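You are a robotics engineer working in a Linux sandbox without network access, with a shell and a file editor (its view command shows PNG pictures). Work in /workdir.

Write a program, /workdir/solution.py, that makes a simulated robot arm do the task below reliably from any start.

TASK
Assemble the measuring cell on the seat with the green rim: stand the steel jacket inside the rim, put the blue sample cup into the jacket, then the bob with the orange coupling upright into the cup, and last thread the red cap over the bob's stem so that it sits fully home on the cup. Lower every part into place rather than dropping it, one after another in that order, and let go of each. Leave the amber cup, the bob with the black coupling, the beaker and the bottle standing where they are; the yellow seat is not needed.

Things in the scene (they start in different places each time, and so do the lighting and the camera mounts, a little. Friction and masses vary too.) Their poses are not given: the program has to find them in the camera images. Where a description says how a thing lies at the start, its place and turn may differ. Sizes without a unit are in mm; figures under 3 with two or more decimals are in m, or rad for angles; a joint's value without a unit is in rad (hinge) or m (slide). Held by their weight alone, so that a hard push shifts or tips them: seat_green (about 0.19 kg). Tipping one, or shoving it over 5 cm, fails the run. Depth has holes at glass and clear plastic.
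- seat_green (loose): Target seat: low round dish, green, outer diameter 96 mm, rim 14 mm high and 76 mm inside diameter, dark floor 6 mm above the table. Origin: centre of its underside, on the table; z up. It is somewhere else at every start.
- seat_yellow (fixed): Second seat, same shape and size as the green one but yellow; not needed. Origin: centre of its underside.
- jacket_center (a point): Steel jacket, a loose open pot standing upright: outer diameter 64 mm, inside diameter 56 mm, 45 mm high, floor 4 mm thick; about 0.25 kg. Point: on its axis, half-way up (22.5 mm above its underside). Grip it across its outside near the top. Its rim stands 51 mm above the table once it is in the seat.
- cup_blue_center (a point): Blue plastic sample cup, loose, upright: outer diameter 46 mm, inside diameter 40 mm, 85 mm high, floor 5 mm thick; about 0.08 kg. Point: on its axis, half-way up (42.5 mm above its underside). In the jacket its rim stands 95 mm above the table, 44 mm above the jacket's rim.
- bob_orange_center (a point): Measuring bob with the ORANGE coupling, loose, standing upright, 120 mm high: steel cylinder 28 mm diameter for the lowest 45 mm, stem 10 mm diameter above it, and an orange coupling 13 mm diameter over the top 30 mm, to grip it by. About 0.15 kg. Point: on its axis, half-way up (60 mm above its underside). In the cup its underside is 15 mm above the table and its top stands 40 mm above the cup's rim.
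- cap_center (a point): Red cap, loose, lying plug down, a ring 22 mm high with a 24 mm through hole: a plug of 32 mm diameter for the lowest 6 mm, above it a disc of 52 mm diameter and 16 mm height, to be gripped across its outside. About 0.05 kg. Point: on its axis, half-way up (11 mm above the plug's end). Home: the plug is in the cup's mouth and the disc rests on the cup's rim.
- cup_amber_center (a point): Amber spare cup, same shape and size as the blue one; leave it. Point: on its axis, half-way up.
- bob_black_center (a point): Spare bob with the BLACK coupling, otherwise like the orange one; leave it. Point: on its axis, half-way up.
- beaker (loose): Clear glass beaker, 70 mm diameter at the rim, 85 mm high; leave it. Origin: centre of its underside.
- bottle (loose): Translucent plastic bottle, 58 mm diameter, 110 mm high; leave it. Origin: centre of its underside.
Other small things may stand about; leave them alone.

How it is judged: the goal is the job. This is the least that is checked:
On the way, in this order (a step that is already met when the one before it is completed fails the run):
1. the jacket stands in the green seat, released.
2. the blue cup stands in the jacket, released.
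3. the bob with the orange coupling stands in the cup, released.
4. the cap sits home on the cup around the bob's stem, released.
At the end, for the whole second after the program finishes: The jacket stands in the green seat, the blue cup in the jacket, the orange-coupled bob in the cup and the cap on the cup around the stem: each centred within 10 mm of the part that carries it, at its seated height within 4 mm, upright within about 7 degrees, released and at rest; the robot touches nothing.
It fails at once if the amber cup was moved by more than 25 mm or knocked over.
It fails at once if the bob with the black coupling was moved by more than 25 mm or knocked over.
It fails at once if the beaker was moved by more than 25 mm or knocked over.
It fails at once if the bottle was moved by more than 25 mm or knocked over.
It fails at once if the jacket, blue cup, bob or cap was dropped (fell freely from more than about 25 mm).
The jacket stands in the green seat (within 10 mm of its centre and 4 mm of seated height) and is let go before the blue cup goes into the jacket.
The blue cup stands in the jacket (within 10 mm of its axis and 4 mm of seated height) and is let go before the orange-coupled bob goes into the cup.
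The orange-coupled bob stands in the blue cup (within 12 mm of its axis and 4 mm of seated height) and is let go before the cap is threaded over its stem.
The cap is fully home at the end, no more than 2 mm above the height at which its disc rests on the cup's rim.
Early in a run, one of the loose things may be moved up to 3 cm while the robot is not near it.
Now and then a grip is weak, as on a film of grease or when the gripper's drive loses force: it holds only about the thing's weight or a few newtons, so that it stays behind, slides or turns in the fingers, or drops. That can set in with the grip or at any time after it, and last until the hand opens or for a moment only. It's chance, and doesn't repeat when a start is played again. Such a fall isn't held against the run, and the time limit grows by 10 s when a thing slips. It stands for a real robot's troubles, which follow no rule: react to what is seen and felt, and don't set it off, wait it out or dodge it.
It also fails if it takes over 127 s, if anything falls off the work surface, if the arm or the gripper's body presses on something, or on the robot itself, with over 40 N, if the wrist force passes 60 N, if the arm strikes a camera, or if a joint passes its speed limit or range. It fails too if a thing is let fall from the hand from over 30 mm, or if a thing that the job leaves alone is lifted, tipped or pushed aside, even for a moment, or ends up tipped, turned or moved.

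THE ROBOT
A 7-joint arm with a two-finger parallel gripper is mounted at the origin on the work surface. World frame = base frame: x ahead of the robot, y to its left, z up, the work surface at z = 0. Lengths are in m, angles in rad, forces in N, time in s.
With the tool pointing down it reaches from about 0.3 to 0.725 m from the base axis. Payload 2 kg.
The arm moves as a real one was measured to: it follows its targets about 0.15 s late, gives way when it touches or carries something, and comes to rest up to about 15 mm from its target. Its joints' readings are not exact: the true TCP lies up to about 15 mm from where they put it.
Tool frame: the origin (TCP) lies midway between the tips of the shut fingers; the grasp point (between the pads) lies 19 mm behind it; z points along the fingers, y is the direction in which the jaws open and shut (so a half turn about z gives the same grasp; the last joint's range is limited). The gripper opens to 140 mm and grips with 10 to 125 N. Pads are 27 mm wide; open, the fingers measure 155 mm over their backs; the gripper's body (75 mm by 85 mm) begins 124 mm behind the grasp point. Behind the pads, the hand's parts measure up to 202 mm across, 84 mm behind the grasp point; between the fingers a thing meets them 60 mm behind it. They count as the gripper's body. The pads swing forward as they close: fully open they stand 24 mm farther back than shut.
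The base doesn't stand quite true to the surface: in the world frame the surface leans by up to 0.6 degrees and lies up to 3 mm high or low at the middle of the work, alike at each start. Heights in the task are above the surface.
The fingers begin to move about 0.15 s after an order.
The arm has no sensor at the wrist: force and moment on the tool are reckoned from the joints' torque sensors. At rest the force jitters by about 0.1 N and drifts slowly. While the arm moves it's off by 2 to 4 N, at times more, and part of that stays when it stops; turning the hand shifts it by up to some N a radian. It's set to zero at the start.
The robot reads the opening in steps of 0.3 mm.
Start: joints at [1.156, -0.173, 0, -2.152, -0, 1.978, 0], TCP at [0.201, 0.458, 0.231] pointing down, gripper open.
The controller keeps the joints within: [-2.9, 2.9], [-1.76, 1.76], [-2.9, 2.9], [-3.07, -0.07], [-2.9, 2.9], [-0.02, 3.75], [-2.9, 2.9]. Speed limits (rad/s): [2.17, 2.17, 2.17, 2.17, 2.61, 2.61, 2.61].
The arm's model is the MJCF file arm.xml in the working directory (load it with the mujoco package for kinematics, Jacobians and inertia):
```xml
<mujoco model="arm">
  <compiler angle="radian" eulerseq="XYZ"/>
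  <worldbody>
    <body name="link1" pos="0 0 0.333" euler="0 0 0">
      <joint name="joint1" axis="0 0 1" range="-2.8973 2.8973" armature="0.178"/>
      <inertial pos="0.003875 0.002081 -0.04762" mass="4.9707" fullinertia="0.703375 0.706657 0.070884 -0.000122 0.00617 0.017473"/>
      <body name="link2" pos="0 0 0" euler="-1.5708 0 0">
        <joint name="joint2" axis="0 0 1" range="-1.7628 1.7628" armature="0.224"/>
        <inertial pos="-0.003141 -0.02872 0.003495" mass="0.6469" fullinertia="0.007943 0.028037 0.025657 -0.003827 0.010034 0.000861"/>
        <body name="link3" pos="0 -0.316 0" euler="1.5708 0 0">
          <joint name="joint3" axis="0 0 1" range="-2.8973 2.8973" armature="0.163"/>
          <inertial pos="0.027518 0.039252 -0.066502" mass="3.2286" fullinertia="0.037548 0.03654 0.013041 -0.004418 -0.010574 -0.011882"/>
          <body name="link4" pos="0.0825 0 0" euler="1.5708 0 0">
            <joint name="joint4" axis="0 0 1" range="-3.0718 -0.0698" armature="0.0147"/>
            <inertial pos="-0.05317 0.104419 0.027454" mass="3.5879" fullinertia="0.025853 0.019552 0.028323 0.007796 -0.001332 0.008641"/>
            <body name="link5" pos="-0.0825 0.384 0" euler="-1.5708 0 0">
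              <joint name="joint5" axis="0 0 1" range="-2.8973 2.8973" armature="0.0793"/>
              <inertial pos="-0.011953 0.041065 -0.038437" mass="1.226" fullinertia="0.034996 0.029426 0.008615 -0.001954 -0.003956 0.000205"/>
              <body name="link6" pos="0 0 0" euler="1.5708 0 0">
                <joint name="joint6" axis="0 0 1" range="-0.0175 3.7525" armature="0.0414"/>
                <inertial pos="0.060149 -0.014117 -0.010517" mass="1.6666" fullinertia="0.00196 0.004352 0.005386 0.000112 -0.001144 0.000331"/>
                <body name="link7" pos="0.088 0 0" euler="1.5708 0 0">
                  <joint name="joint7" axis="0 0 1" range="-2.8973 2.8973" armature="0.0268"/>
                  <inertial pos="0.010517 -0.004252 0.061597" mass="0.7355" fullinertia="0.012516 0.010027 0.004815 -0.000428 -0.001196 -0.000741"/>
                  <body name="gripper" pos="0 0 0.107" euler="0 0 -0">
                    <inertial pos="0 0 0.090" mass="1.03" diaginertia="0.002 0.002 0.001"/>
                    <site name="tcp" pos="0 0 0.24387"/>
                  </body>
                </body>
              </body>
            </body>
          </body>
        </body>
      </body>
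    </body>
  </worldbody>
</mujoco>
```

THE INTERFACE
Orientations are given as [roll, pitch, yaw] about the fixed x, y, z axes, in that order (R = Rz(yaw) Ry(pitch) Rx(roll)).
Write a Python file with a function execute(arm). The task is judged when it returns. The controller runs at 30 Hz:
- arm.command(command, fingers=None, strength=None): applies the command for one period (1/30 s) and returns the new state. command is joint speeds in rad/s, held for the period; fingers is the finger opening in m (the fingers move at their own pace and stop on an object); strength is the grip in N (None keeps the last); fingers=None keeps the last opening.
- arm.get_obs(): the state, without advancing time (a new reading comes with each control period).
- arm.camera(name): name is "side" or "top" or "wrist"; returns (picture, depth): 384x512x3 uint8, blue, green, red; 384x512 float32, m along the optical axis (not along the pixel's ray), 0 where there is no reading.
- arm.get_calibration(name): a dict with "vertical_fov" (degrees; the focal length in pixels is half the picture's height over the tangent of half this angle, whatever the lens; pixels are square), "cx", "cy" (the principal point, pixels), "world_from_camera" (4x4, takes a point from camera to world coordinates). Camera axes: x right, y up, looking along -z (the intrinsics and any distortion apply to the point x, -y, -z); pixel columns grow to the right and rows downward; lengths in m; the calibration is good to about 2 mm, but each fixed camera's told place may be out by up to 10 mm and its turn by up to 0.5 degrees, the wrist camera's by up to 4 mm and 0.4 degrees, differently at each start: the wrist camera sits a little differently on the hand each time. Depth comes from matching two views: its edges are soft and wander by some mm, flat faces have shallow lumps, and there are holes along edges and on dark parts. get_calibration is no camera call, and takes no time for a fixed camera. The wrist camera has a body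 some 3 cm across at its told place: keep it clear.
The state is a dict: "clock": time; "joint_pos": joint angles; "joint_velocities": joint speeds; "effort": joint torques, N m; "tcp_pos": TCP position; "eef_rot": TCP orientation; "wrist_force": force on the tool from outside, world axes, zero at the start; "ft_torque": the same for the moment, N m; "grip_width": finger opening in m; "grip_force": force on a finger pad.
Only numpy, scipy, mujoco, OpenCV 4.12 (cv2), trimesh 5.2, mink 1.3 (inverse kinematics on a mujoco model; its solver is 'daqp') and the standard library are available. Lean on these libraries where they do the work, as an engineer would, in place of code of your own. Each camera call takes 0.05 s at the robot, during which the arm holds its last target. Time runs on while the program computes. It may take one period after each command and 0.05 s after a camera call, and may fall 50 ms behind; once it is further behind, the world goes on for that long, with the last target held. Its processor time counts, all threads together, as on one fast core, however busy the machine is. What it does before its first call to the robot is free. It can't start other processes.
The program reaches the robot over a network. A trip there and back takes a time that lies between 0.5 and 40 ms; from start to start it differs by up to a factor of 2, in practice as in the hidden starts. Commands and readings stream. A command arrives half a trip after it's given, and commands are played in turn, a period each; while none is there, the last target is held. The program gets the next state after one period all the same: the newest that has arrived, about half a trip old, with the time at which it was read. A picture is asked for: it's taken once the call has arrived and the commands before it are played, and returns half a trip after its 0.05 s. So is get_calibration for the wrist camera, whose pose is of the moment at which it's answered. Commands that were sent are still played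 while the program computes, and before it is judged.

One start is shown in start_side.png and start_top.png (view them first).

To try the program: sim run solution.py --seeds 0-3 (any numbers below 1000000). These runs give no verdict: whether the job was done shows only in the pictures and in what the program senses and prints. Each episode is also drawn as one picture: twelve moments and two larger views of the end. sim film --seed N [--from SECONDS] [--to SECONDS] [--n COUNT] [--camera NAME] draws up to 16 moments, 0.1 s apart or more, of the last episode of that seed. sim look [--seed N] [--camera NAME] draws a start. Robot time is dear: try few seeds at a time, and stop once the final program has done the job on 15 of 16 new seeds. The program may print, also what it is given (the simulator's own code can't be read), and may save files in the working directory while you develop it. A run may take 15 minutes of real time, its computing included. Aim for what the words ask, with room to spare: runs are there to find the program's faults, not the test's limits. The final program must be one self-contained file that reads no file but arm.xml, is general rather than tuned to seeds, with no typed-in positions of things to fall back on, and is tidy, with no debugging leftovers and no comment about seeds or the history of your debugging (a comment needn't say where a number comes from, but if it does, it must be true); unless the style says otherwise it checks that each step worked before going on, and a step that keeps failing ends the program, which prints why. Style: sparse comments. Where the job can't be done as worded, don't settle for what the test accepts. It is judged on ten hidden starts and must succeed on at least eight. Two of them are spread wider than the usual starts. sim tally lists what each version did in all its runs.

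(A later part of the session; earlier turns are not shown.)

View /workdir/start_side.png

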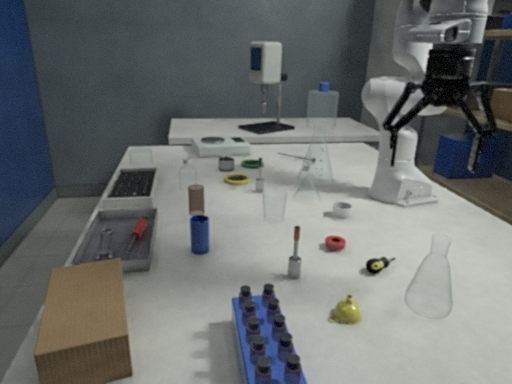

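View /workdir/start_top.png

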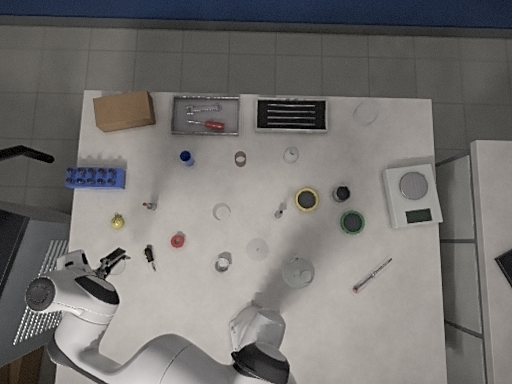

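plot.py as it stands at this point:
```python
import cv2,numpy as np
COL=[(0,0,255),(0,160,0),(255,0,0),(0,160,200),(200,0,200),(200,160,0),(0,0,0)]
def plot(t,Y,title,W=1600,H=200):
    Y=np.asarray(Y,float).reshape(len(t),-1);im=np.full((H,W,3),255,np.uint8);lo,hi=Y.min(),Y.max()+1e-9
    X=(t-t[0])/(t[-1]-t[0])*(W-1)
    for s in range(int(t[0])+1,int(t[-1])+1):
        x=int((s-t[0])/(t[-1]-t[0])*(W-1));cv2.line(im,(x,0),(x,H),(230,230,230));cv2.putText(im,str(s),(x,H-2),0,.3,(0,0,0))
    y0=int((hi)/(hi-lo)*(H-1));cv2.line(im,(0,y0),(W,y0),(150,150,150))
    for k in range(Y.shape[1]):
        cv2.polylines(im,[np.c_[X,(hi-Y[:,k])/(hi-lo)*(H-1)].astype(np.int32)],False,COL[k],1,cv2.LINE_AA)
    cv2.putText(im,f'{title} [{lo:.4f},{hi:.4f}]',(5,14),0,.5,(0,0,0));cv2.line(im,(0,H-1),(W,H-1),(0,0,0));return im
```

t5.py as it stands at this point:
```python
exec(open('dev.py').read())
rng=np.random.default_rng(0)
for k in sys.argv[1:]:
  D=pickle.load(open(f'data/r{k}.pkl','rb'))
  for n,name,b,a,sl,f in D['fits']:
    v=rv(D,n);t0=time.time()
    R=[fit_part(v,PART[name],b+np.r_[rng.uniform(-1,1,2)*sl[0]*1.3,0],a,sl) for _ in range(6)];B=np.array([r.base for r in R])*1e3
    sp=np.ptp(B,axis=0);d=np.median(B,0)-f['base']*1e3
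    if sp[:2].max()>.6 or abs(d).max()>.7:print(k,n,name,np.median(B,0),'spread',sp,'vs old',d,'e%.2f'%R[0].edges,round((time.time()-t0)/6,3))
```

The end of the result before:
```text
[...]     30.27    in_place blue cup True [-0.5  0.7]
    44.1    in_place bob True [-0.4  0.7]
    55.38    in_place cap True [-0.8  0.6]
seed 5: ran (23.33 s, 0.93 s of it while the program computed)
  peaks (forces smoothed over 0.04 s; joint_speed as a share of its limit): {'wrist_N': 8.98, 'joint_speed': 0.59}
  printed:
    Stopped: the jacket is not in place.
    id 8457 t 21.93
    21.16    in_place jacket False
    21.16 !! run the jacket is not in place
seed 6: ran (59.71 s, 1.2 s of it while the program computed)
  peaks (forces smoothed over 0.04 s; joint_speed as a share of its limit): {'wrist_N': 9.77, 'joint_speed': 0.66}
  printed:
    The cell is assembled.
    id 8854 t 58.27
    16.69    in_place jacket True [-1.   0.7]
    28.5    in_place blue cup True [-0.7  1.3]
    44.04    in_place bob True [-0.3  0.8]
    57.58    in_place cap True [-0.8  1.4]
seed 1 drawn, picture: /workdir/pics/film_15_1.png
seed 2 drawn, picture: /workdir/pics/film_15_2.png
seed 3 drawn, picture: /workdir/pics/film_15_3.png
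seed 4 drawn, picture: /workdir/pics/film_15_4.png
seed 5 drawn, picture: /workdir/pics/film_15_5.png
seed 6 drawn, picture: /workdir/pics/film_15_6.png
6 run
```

```bash
cd /workdir; tail -n 12 data/r3307.txt data/r8457.txt; grep -h -E "grip \[|room|lowered" data/r8831.txt; grep -h "room" data/r{137,3314,8854}.txt | awk '{printf $5" "}'; grep -B1 -h in_place data/r*.txt | grep fit
```

View /workdir/pics/film_15_2.png

```text
==> data/r3307.txt <==
16.69    grip [ 0.9  0.1 19.9] [-0.9 -0. ] w 60.1 f 58.3 held at [ 396.3 -404.    44.2]
16.69      fit 15 green seat [ 396.6 -404.9   -0. ] d [ 1.1 -1.2 -0. ] ax [-0.  0.] e0.95 v0.50 s1.00
17.34      fit 16 jacket [ 396.8 -404.1   26.2] d [0. 0. 0.] ax [ 0.  -0.2] e1.00 v0.81 s1.00
17.34    grip [ 0.9  0.  19.9] [-0.8  0. ] w 60.1 f 58.3 held at [ 396.8 -404.1   26.2]
17.34      fit 16 green seat [ 397.2 -405.1   -0. ] d [ 0.6 -0.2 -0. ] ax [-0.  0.] e0.99 v0.49 s1.00
17.79 lower  
19.19    lowered short 0.6 lag [-0.7 -0.1 -4.4]
19.19 release 
20.48      fit 18 jacket [ 396.7 -404.2    6. ] d [-0.4  0.9  0. ] ax [ 0. -0.] e1.00 v0.91 s1.00
20.48      fit 18 jacket [ 396.7 -404.1    9.7] d [0.  0.  3.7] ax [-0.4  0.1] e1.00 v0.93 s1.00
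20.48    in_place jacket False
20.48 !! run the jacket is not in place

==> data/r8457.txt <==
18.07    grip [ 0.3 -0.1 16.8] [-0.5  0.3] w 62.3 f 51.8 held at [ 413.7 -369.9   45.3]
18.07      fit 14 green seat [ 416.1 -372.    -0. ] d [ 1.7 -2.3 -0. ] ax [-0.  0.] e0.98 v0.49 s1.00
18.52      fit 15 jacket [ 415.4 -371.6   26.4] d [ 0.  -0.   0.1] ax [0.1 0.1] e0.99 v0.82 s1.00
18.52    grip [ 0.4 -0.  16.7] [-0.5  0.2] w 62.3 f 51.8 held at [ 415.4 -371.6   26.4]
18.52      fit 15 green seat [ 416.2 -372.1   -0. ] d [ 0.2 -0.1 -0. ] ax [-0.  0.] e1.00 v0.46 s1.00
18.52 lower  
20.11    lowered short -0.0 lag [-0.7  0.5 -4.6]
20.11 release 
21.16      fit 17 jacket [ 415.8 -371.6    6. ] d [-0.4  0.5  0. ] ax [ 0. -0.] e1.00 v0.91 s1.00
21.16      fit 17 jacket [ 415.9 -371.6    9.9] d [ 0.1 -0.   3.9] ax [-0.4  0.4] e1.00 v0.95 s1.00
21.16    in_place jacket False
21.16 !! run the jacket is not in place
5.68    yaw 0.35 room 28
6.93    yaw 0.26 room 26
9.8    grip [ 0.6 -0.5 16.5] [-0.5  0.5] w 62.0 f 51.9 held at [ 538.6 -333.    13.6]
9.8    yaw -0.26 room 19
12.22    grip [ 0.6 -0.1 16.7] [-0.4  0.1] w 62.0 f 52.0 held at [ 402.8 -487.3  227.5]
12.22    yaw -0.26 room 18
14.23    grip [ 0.6 -0.3 16.6] [-0.5  0.5] w 62.0 f 51.9 held at [ 388.4 -459.9   45.3]
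14.68    grip [ 0.7 -0.3 16.6] [-0.5  0.4] w 62.0 f 51.9 held at [ 389.2 -462.4   26.2]
16.57    lowered short 0.0 lag [-0.3  0.2 -4.4]
17.75    yaw -0.09 room 29
20.19    yaw -0.09 room 53
23.16    grip [ 1.  -0.1 56.1] [-0.3  0. ] w 45.1 f 34.7 held at [ 460.9 -346.6   13. ]
23.16    yaw 0.0 room 60
24.82    grip [ 0.8 -0.2 56.3] [-0.2  0. ] w 45.1 f 34.7 held at [ 412.3 -490.   109.2]
24.82    yaw 0.0 room 64
26.12    grip [ 0.9 -0.3 56. ] [-0.2  0.1] w 45.1 f 34.7 held at [ 390.1 -462.1   81.2]
26.68    grip [ 0.9 -0.4 56.1] [-0.3  0.2] w 45.1 f 34.7 held at [ 390.3 -462.1   63.3]
28.82    lowered short -0.8 lag [-0.5 -0.2 -4.2]
30.07    yaw 0.0 room 43
32.77    yaw 0.0 room 46
35.17    grip [ 0.5 -0.3 92.1] [-0.3 -0.1] w 10.4 f 45.6 held at [684.5 211.1  14.3]
35.17    yaw 0.0 room 81
39.57    grip [ 0.5 -0.1 92.1] [-0.2  0.1] w 10.4 f 45.6 held at [ 412.2 -487.8  149.1]
39.57    yaw 0.0 room 84
40.88    grip [ 0.8 -0.5 92.1] [-0.3  0.1] w 10.4 f 45.6 held at [ 388.8 -459.4  125.4]
41.33    grip [ 0.3 -0.3 92.2] [-0.1  0.1] w 10.4 f 45.6 held at [ 389.9 -460.7  107. ]
44.11    lowered short -0.3 lag [-1.  -0.  -4.3]
45.36    yaw 0.0 room 43
47.36    yaw 0.0 room 40
50.03    grip [ 0.5 -0.   6.4] [ 0.1 -0.1] w 48.8 f 35.8 held at [540.5 137.1  13.8]
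50.03    yaw 0.0 room 74
54.05    grip [ 0.3 -0.1  6.5] [ 0.  -0.1] w 48.8 f 35.8 held at [ 411.6 -486.9  170.3]
54.05    yaw 0.0 room 76
55.06    grip [0.5 0.1 6.5] [ 0. -0.] w 48.8 f 35.8 held at [ 389.  -460.4  148.6]
57.27    lowered short -0.3 lag [-0.4  0.1 -4.3]
22 31 32 33 32 31 30 28 100 54 54 100 100 64 38 100 100 0 31 31 91 71 80 79 77 100 43 49 100 100 35 36 100 100 29 31 72 74 38 38 88 93 27 26 100 100 30 28 100 100 20.01      fit 18 jacket [ 323.3 -277.5    6. ] d [-0.   0.1  0. ] ax [ 0.1 -0.2] e1.00 v0.91 s1.00
33.77      fit 26 blue cup [ 323.2 -278.6    9.7] d [-0.1 -0.1 -0.3] ax [0.1 0.1] e1.00 v0.76 s1.00
45.78      fit 34 bob [ 322.3 -277.9   15.1] d [0.1 0.1 0.1] ax [-0.1 -0.1] e1.00 v0.59 s1.00
57.77      fit 41 cap [ 321.9 -277.5   88.9] d [-0.1 -0.  -0. ] ax [-0.   0.2] e1.00 v0.88 s1.00
20.48      fit 18 jacket [ 396.7 -404.1    9.7] d [0.  0.  3.7] ax [-0.4  0.1] e1.00 v0.93 s1.00
18.56      fit 18 jacket [ 596.7 -267.6    8.6] d [-0.2  0.   2.6] ax [ 0. -0.] e1.00 v0.91 s1.00
30.27      fit 26 blue cup [ 596.8 -266.7    9.7] d [-0.  -0.  -0.3] ax [0. 0.] e1.00 v0.77 s1.00
44.1      fit 34 bob [ 596.3 -265.6   14.8] d [ 0.2  0.3 -0.2] ax [-0.1 -0.2] e1.00 v0.63 s1.00
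55.38      fit 41 cap [ 595.5 -265.9   88.5] d [ 0.1  0.2 -0.4] ax [-0.1 -0.1] e1.00 v0.91 s1.00
21.16      fit 17 jacket [ 415.9 -371.6    9.9] d [ 0.1 -0.   3.9] ax [-0.4  0.4] e1.00 v0.95 s1.00
17.75      fit 17 jacket [ 389.6 -462.7    8. ] d [0.2 0.2 2. ] ax [-0.5  0. ] e1.00 v0.91 s1.00
30.07      fit 25 blue cup [ 389.6 -461.6    9.5] d [-0.   0.1 -0.4] ax [ 0.  -0.1] e1.00 v0.79 s1.00
45.36      fit 33 bob [ 389.  -460.5   14.8] d [-0.3 -0.1 -0.1] ax [0.2 0.1] e1.00 v0.62 s1.00
58.46      fit 40 cap [ 388.6 -459.5   88.8] d [-0.  -0.1 -0.1] ax [0.2 0.3] e0.95 v0.88 s1.00
16.69      fit 17 jacket [ 554.2 -394.4    6. ] d [0.  0.1 0. ] ax [-0.1 -0.1] e1.00 v0.92 s1.00
28.5      fit 25 blue cup [ 553.9 -393.3    9.8] d [ 0.2  0.  -0.2] ax [-0.2 -0.1] e1.00 v0.77 s1.00
44.04      fit 33 bob [ 553.7 -392.4   15. ] d [0.3 0.2 0. ] ax [-0.2 -0.2] e1.00 v0.61 s1.00
57.58      fit 40 cap [ 552.4 -391.6   88.9] d [-0.1  0.1 -0. ] ax [0.1 0.1] e1.00 v0.88 s1.00
19.28      fit 17 jacket [ 529.  -378.5    7.7] d [0.1 0.3 1.3] ax [-0.3 -0.4] e0.92 v0.90 s1.00
30.86      fit 25 blue cup [ 529.  -377.6    9.9] d [-0.1  0.4  0. ] ax [ 0.1 -0.3] e0.99 v0.75 s1.00
43.08      fit 33 bob [ 528.2 -377.4   15.1] d [-0.  -0.1  0. ] ax [0.  0.1] e0.90 v0.60 s1.00
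```

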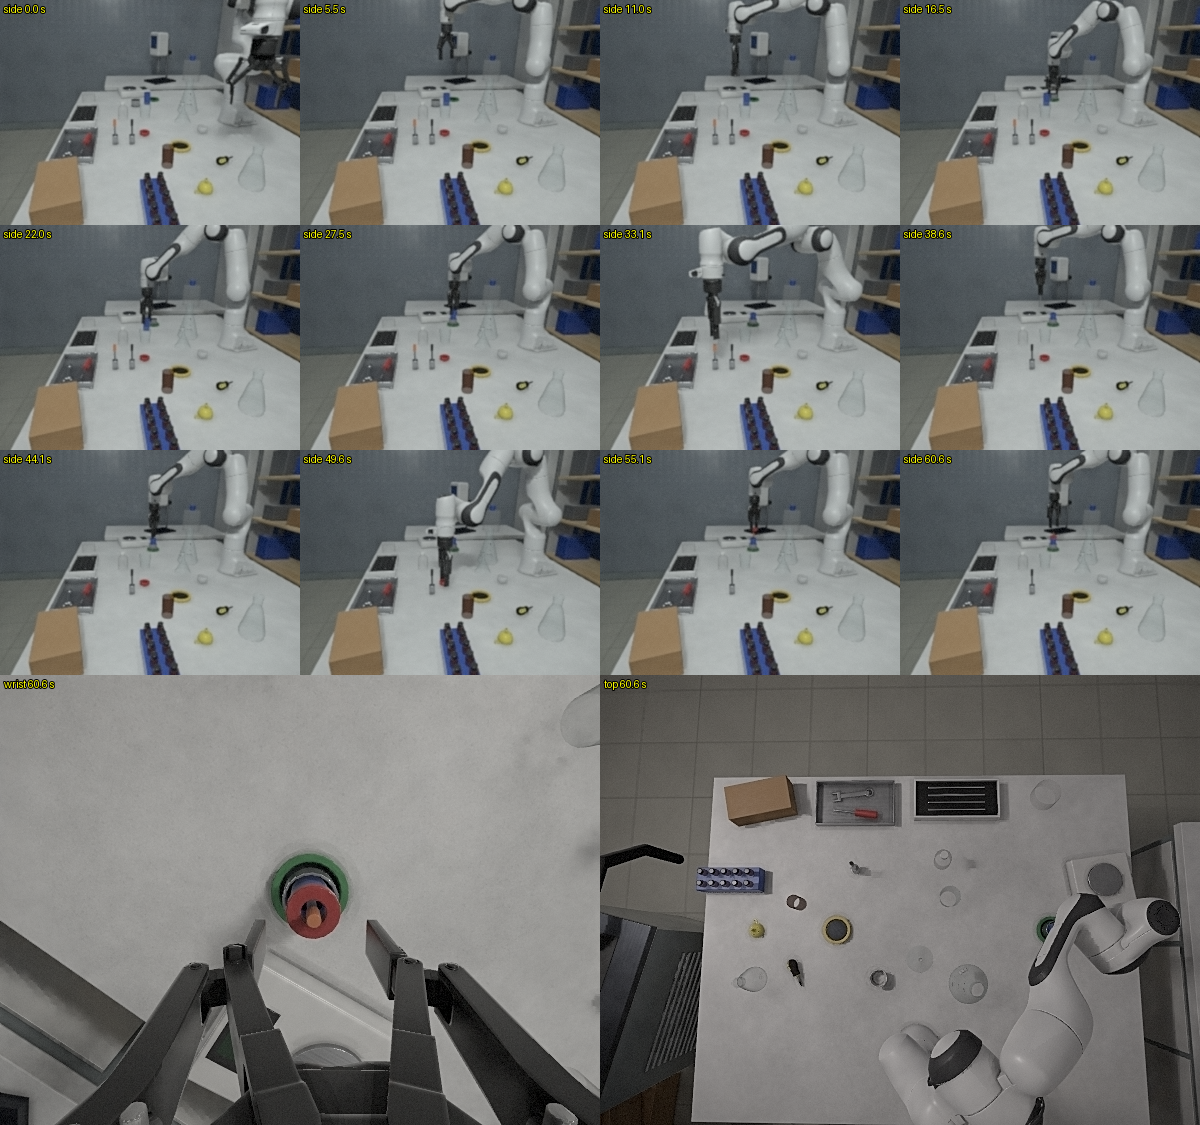

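```bash
cd /workdir; cat > lg.py <<'E'
import pickle,sys;from plot import *
r=[]
for k in sys.argv[1:]:
    k,*w=k.split(':');L=pickle.load(open(f'data/r{k}.pkl','rb'))['log']
    if w:L=[l for l in L if float(w[0])<l['clock']<float(w[1])]
    g=lambda k:np.array([l[k] for l in L]);t=g('clock')
    r+=[plot(t,np.c_[g('grip_force'),g('grip_width')*1e3,g('tcp_pos')[:,2]*300],k+' gripF width z',H=220)]
    if len(sys.argv)<4:r+=[plot(t,g('wrist_force'),'F'),plot(t,np.clip(g('lag')*1e3,-8,8),'lag')]
cv2.imwrite('m.png',np.vstack(r))
E
python lg.py 3307 137; grep "grip \[" data/r3307.txt
cat > t8.py <<'E'
exec(open('dev.py').read())
ims=[]
for k,n,b in ((3307,18,[.3967,-.4042]),(8457,17,[.4158,-.3716]),(3307,13,None)):
    D=pickle.load(open(f'data/r{k}.pkl','rb'));v=rv(D,n);z0=.006
    if b is None:f=[f for f in D['fits'] if f[0]==n][0][5];b=f['base'][:2];z0=f['base'][2]
    p=v.points[v.valid]-np.r_[b,z0];e=v.eye[:2]-b;rho=np.hypot(*p[:,:2].T)*np.sign(p[:,:2]@e);im=np.full((600,800,3),255,np.uint8)
    for r,z in zip(rho,p[:,2]):
        if abs(r)<.05:cv2.circle(im,(int(400+r*8000),int(520-z*8000)),1,(0,0,0),-1)
    for s in(1,-1):cv2.rectangle(im,(400+s*224,520),(400+s*256,160),(0,0,255))
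    ims+=[im,cv2.resize(draw(v,JACKET,Fit(np.r_[b,z0],UP,0,0,0),S=6,half=60),(800,600))]
cv2.imwrite('m2.png',grid(ims,2))
E
python t8.py
```

View /workdir/m.png

View /workdir/m2.png

```text
11.37    grip [ 0.5 -0.2 16.1] [-0.6  0. ] w 61.8 f 51.8 held at [429.8 247.5  13.8]
15.32    grip [ 0.4  0.2 20.2] [ 0.1 -0.2] w 60.1 f 58.3 held at [ 427.3 -413.6  134.7]
16.69    grip [ 0.9  0.1 19.9] [-0.9 -0. ] w 60.1 f 58.3 held at [ 396.3 -404.    44.2]
17.34    grip [ 0.9  0.  19.9] [-0.8  0. ] w 60.1 f 58.3 held at [ 396.8 -404.1   26.2]
```

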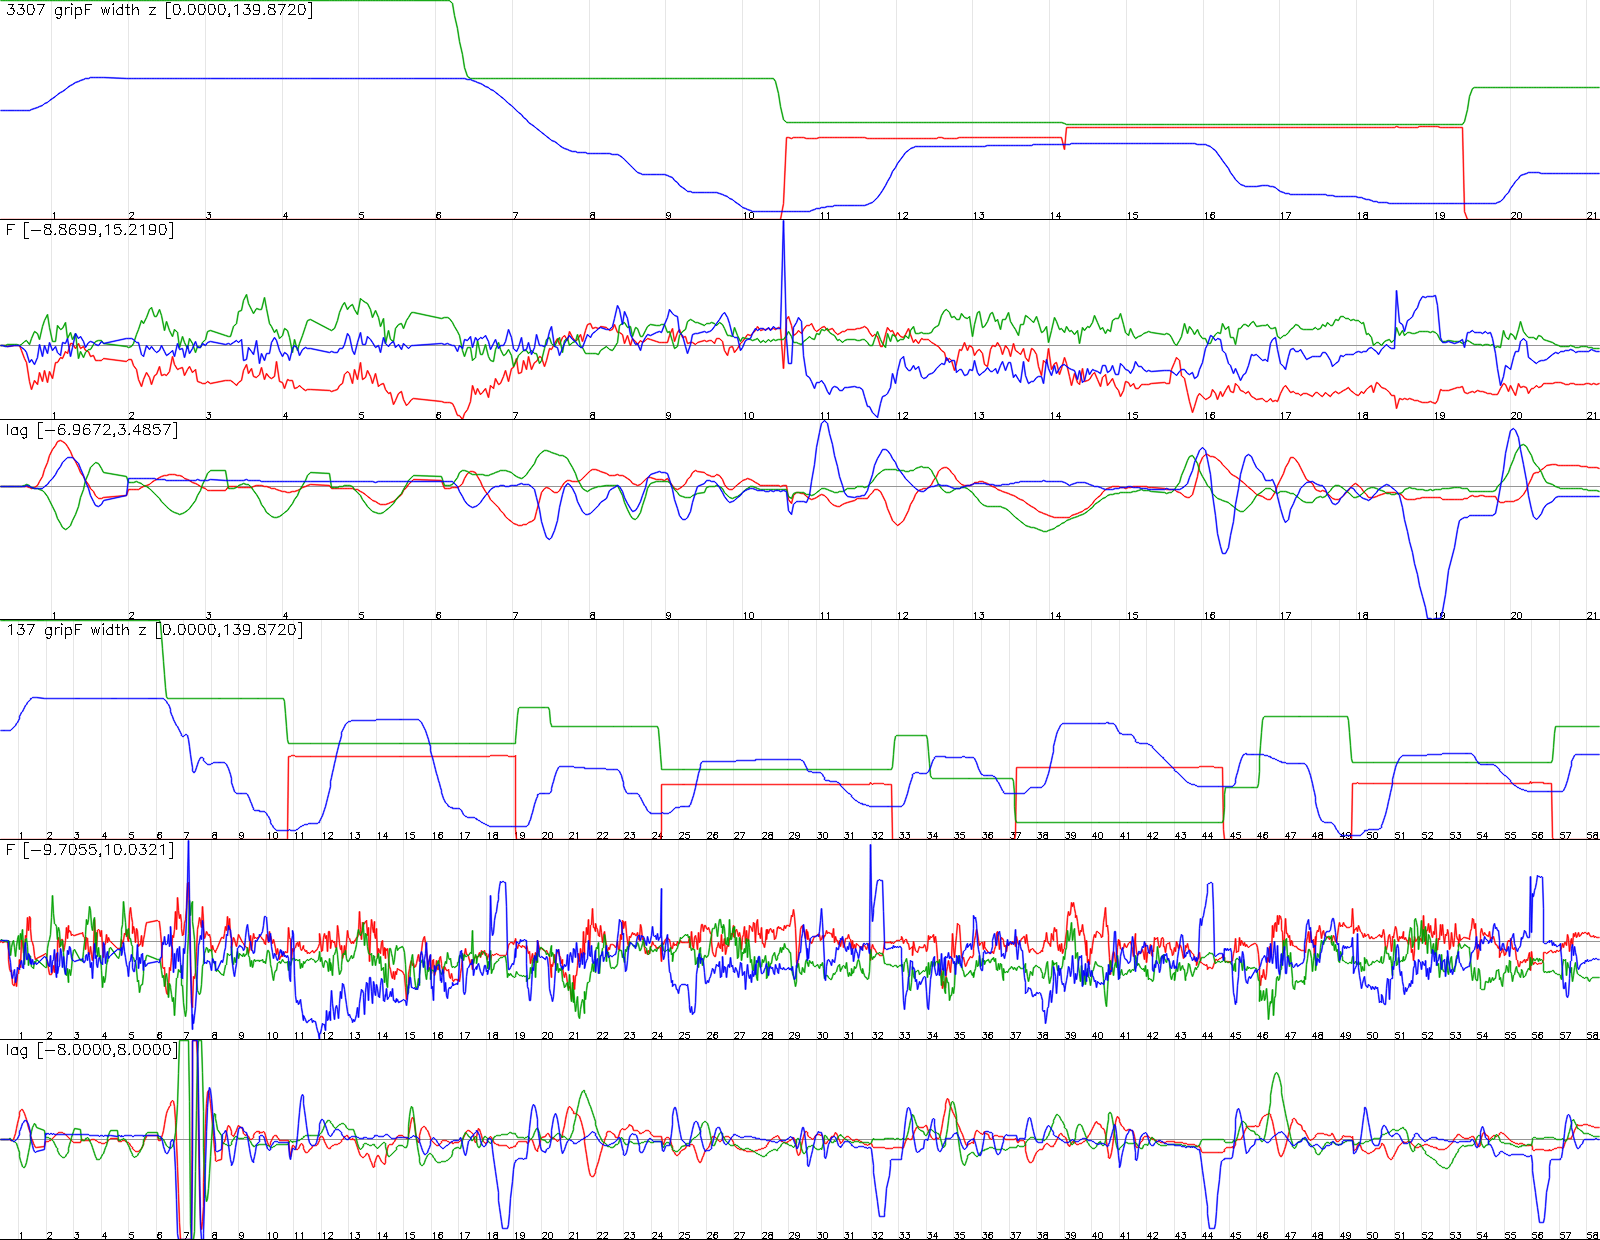

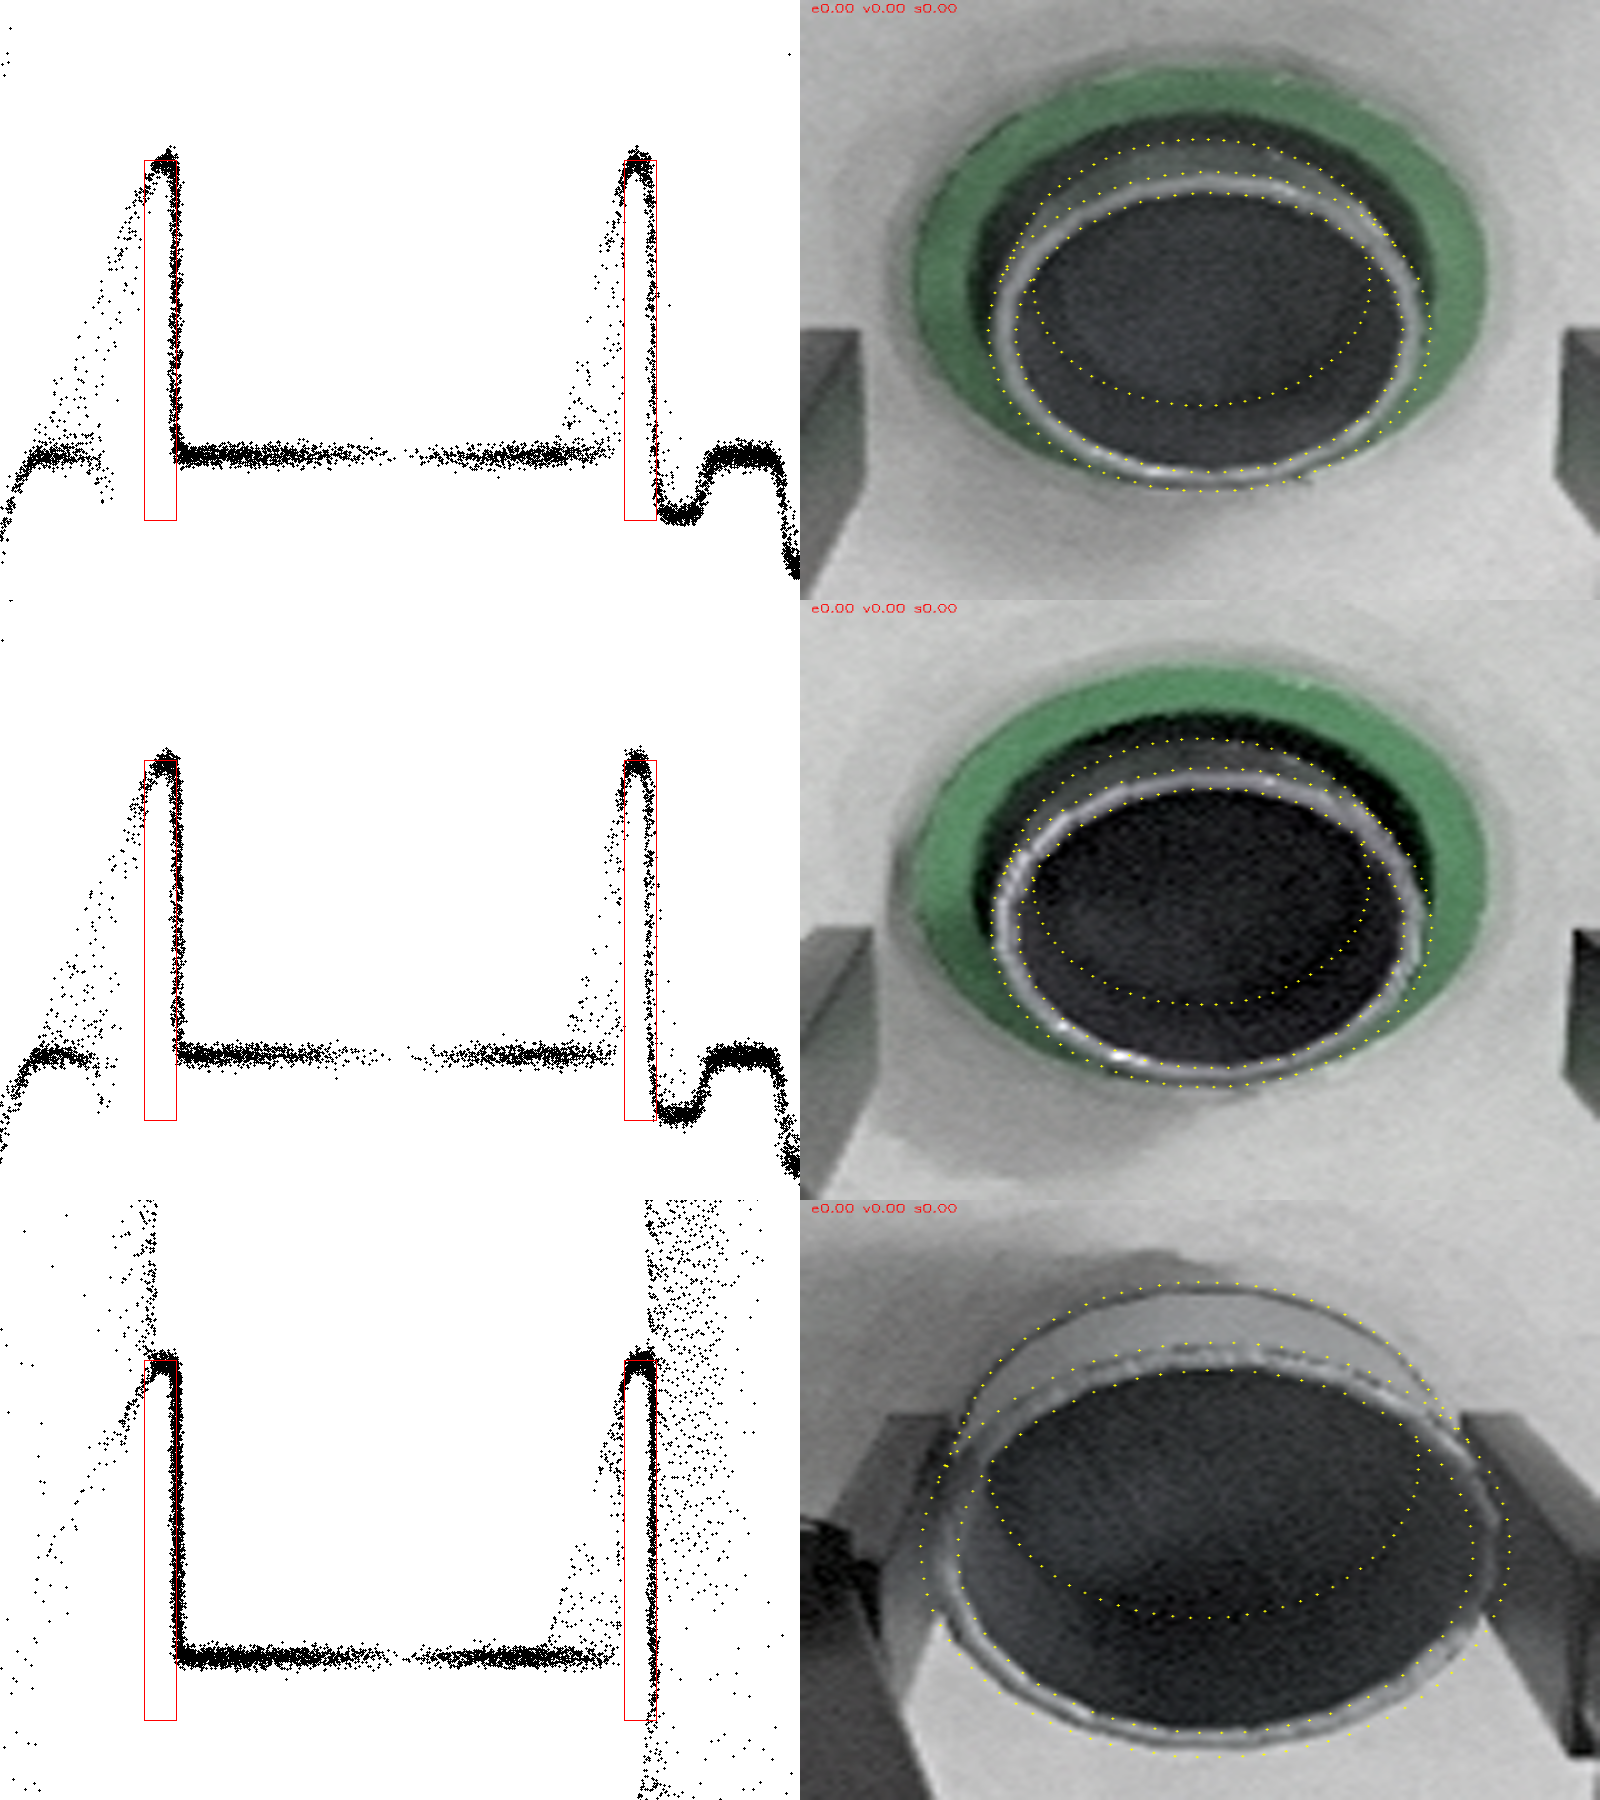

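```bash
cd /workdir; grep -E "pick|travelled|yaw" data/r137.txt | head -8; python -c "
import pickle,numpy as np
np.set_printoptions(precision=2,suppress=True,linewidth=200)
L=pickle.load(open('data/r137.pkl','rb'))['log']
for a,l in zip(L,L[1:]):
    if 6.2<l['clock']<7.8:print(round(l['clock'],2),(l['ref']*1e3).round(),(l['lag']*1e3).round(),l['joint_pos'],(l['qt']-a['qt'])*30)
"
```

```text
5.68 pick jacket
5.68    yaw 0.35 room 22
7.3    travelled [505.9 -66.8 159. ]
8.23    yaw 0.17 room 31
8.85    travelled [487.8 -67.6  95. ]
9.02    yaw 0.17 room 32
11.57    yaw -1.49 room 33
14.68    travelled [ 302.1 -303.8  249. ]
6.23 [ 470. -377.  294.] [ 0.  0. -0.] [-0.7   0.09  0.   -1.66  0.    1.76 -0.  ] [ 0.37  0.72 -0.03  0.75 -0.11 -0.06 -0.3 ]
6.27 [ 479. -376.  292.] [ 1. -0. -1.] [-0.69  0.1   0.   -1.66  0.    1.76 -0.  ] [ 0.42  0.81 -0.03  0.86 -0.11 -0.08 -0.36]
6.3 [ 488. -374.  288.] [ 1. -0. -1.] [-0.69  0.11  0.   -1.65  0.    1.76 -0.01] [ 0.48  0.87 -0.04  0.94 -0.1  -0.08 -0.41]
6.33 [ 500. -371.  285.] [ 2. -0. -1.] [-0.68  0.12  0.   -1.64  0.    1.76 -0.01] [ 0.53  0.9  -0.03  0.97 -0.08 -0.08 -0.45]
6.37 [ 512. -367.  281.] [ 2. -0. -1.] [-0.67  0.14  0.   -1.62 -0.    1.76 -0.02] [ 0.59  0.88 -0.04  0.96 -0.06 -0.06 -0.49]
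6.4 [ 526. -362.  276.] [ 2. -1. -1.] [-0.66  0.16  0.   -1.6   0.    1.76 -0.03] [ 0.64  0.8  -0.05  0.86 -0.05 -0.01 -0.53]
6.43 [ 540. -356.  271.] [ 2. -1. -1.] [-0.64  0.18  0.   -1.58 -0.    1.77 -0.04] [ 0.69  0.66 -0.05  0.67 -0.05  0.08 -0.55]
6.47 [ 555. -349.  266.] [ 3. -1. -1.] [-0.62  0.21  0.   -1.56 -0.    1.77 -0.05] [ 0.74  0.44 -0.06  0.35 -0.05  0.21 -0.57]
6.5 [ 569. -339.  260.] [ 3. -1. -1.] [-0.61  0.23  0.   -1.53 -0.    1.77 -0.06] [ 0.77  0.15 -0.05 -0.08 -0.05  0.39 -0.58]
6.53 [ 582. -328.  254.] [ 3. -1. -0.] [-0.59  0.26  0.   -1.51 -0.    1.77 -0.07] [ 0.78 -0.24 -0.04 -0.55 -0.04  0.59 -0.59]
6.57 [ 594. -315.  248.] [ 3. -1. -0.] [-0.56  0.29  0.   -1.48 -0.    1.78 -0.09] [ 0.79 -0.69 -0.03 -0.94 -0.01  0.75 -0.59]
6.6 [ 603. -300.  241.] [ 3. -1.  0.] [-0.54  0.32  0.   -1.46 -0.    1.78 -0.1 ] [ 0.79 -0.5  -0.02 -1.29 -0.04  1.03 -0.57]
6.63 [ 610. -283.  235.] [ 3. -0. -0.] [-0.52  0.34  0.   -1.44 -0.    1.79 -0.12] [ 0.63 -0.98 -0.01 -2.   -0.03  1.25 -0.43]
6.67 [ 614. -265.  228.] [ 3. -0. -1.] [-0.49  0.35  0.   -1.43 -0.    1.8  -0.13] [ 0.51 -1.14  0.   -2.   -0.03  1.04 -0.34]
6.7 [ 615. -246.  222.] [ 2.  1. -2.] [-0.46  0.36  0.   -1.43 -0.    1.81 -0.15] [ 0.53 -1.08  0.   -2.   -0.03  1.03 -0.34]
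6.73 [ 613. -227.  215.] [-0.  1. -5.] [-0.44  0.36  0.   -1.44 -0.01  1.82 -0.16] [ 0.51 -1.08  0.01 -2.   -0.03  0.98 -0.32]
6.77 [ 608. -208.  209.] [-2.  3. -8.] [-0.41  0.36  0.   -1.46 -0.01  1.84 -0.17] [ 0.52 -0.99  0.01 -2.   -0.03  0.99 -0.31]
6.8 [ 601. -189.  203.] [ -4.   5. -10.] [-0.39  0.35  0.   -1.48 -0.01  1.85 -0.18] [ 0.56 -1.01  0.01 -2.   -0.03  1.   -0.32]
6.83 [ 592. -171.  197.] [ -7.   9. -13.] [-0.36  0.33  0.   -1.52 -0.02  1.87 -0.2 ] [ 0.6  -1.03  0.02 -2.   -0.03  1.   -0.33]
6.87 [ 582. -154.  192.] [ -9.  14. -15.] [-0.34  0.31  0.   -1.56 -0.02  1.89 -0.21] [ 0.64 -1.04  0.02 -2.   -0.03  0.98 -0.33]
6.9 [ 572. -139.  187.] [-11.  19. -17.] [-0.33  0.28  0.   -1.61 -0.02  1.91 -0.22] [ 0.7  -1.06  0.02 -2.   -0.03  0.95 -0.32]
6.93 [ 561. -125.  182.] [-15.  25. -19.] [-0.31  0.26  0.   -1.66 -0.02  1.94 -0.23] [ 0.76 -1.08  0.03 -2.   -0.04  0.9  -0.31]
6.97 [ 550. -114.  178.] [-20.  31. -22.] [-0.29  0.22  0.   -1.7  -0.02  1.97 -0.25] [ 0.84 -1.1   0.04 -2.   -0.05  0.81 -0.28]
7.0 [ 541. -103.  174.] [-26.  36. -26.] [-0.27  0.19  0.   -1.75 -0.02  1.99 -0.26] [ 0.94 -1.1   0.05 -2.   -0.06  0.67 -0.22]
7.03 [532. -95. 171.] [-34.  38. -32.] [-0.25  0.15  0.   -1.81 -0.02  2.02 -0.28] [ 0.54 -0.5   0.03 -0.98 -0.05  0.17 -0.02]
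7.07 [525. -88. 169.] [-41.  38. -38.] [-0.23  0.11  0.   -1.86 -0.02  2.05 -0.29] [ 0.26 -0.17  0.02 -0.36 -0.03 -0.07  0.06]
7.1 [519. -83. 167.] [-47.  34. -44.] [-0.21  0.07  0.01 -1.91 -0.02  2.07 -0.3 ] [ 0.16 -0.06  0.02 -0.15 -0.03 -0.14  0.1 ]
7.13 [515. -79. 165.] [-50.  26. -49.] [-0.18  0.03  0.01 -1.97 -0.02  2.09 -0.3 ] [ 0.07  0.04  0.01  0.01 -0.02 -0.17  0.11]
7.17 [511. -76. 164.] [-49.  15. -49.] [-0.16 -0.    0.01 -2.03 -0.02  2.09 -0.3 ] [ 0.04  0.08 -0.01 -0.05 -0.04 -0.14  0.1 ]
7.2 [509. -74. 163.] [-40.   3. -43.] [-0.14 -0.03  0.01 -2.09 -0.03  2.1  -0.3 ] [-0.03  0.39 -0.01  0.6  -0.03 -0.39  0.08]
7.23 [508. -73. 163.] [-26.  -7. -31.] [-0.12 -0.06  0.01 -2.16 -0.03  2.11 -0.3 ] [-0.07  0.25 -0.01  0.54 -0.02 -0.24  0.07]
7.27 [508. -73. 163.] [-10. -13. -16.] [-0.11 -0.07  0.01 -2.21 -0.03  2.12 -0.3 ] [-0.64  0.06  0.45  0.4   0.03 -0.13 -0.01]
7.3 [508. -72. 163.] [  5. -15.  -1.] [-0.11 -0.08  0.01 -2.25 -0.04  2.14 -0.3 ] [-0.02 -0.08 -0.01  0.24  0.   -0.05  0.06]
7.33 [508. -72. 163.] [ 15. -14.  10.] [-0.11 -0.08  0.01 -2.27 -0.04  2.16 -0.31] [ 0.04  0.04 -0.02  0.5   0.1  -0.33  0.  ]
7.37 [508. -72. 163.] [ 20. -12.  18.] [-0.11 -0.08  0.   -2.28 -0.05  2.17 -0.31] [-0.   -0.07  0.01  0.19  0.91 -0.1  -0.3 ]
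7.4 [508. -72. 163.] [21. -7. 21.] [-0.12 -0.08  0.   -2.28 -0.05  2.18 -0.31] [ 0.04 -0.    0.04  0.46  0.05 -1.17  0.02]
7.43 [508. -72. 163.] [18. -3. 20.] [-0.13 -0.08 -0.   -2.27 -0.05  2.18 -0.32] [-0.07 -0.09  0.18 -0.02  0.02 -0.12  0.05]
7.47 [508. -72. 163.] [13.  2. 16.] [-0.13 -0.08 -0.01 -2.26 -0.05  2.18 -0.32] [ 0.33 -0.11 -0.05 -0.18 -0.06  0.06  0.36]
7.5 [508. -72. 163.] [ 7.  7. 10.] [-0.13 -0.08 -0.01 -2.25 -0.05  2.18 -0.33] [ 0.11 -0.07  0.03 -0.18 -0.11  0.05  0.73]
7.53 [508. -72. 163.] [ 1. 10.  4.] [-0.14 -0.08 -0.01 -2.23 -0.04  2.17 -0.33] [ 0.05 -0.02  0.02 -0.15  0.    0.03  0.05]
7.57 [508. -72. 163.] [-4. 11. -2.] [-0.13 -0.09 -0.01 -2.22 -0.04  2.17 -0.33] [ 0.04 -0.22  0.01 -0.52 -0.01  0.32  0.04]
7.6 [508. -72. 163.] [-6. 10. -7.] [-0.13 -0.09 -0.   -2.22 -0.04  2.16 -0.33] [ 0.01 -0.03 -0.   -0.46 -0.04  1.23  0.03]
7.63 [508. -72. 163.] [ -7.   8. -10.] [-0.13 -0.09 -0.   -2.22 -0.04  2.16 -0.33] [ 0.03  0.08 -0.01 -0.05 -0.41  0.09  0.16]
7.67 [508. -72. 163.] [ -7.   5. -10.] [-0.13 -0.09  0.   -2.22 -0.04  2.15 -0.33] [ 0.09  0.49 -0.1   0.31 -0.5   0.01  0.17]
7.7 [508. -72. 163.] [ -5.   2. -10.] [-0.13 -0.09  0.   -2.23 -0.04  2.15 -0.32] [ 0.31  0.12 -0.4   0.07 -0.07  0.03 -0.03]
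7.73 [508. -72. 163.] [-3. -1. -8.] [-0.12 -0.09  0.01 -2.23 -0.04  2.15 -0.32] [-0.01  0.02 -0.05  0.02 -0.    0.03 -0.04]
7.77 [508. -72. 163.] [-1. -3. -5.] [-0.12 -0.09  0.01 -2.24 -0.04  2.16 -0.32] [-0.18  0.    0.07  0.03  0.09  0.03 -0.53]
```

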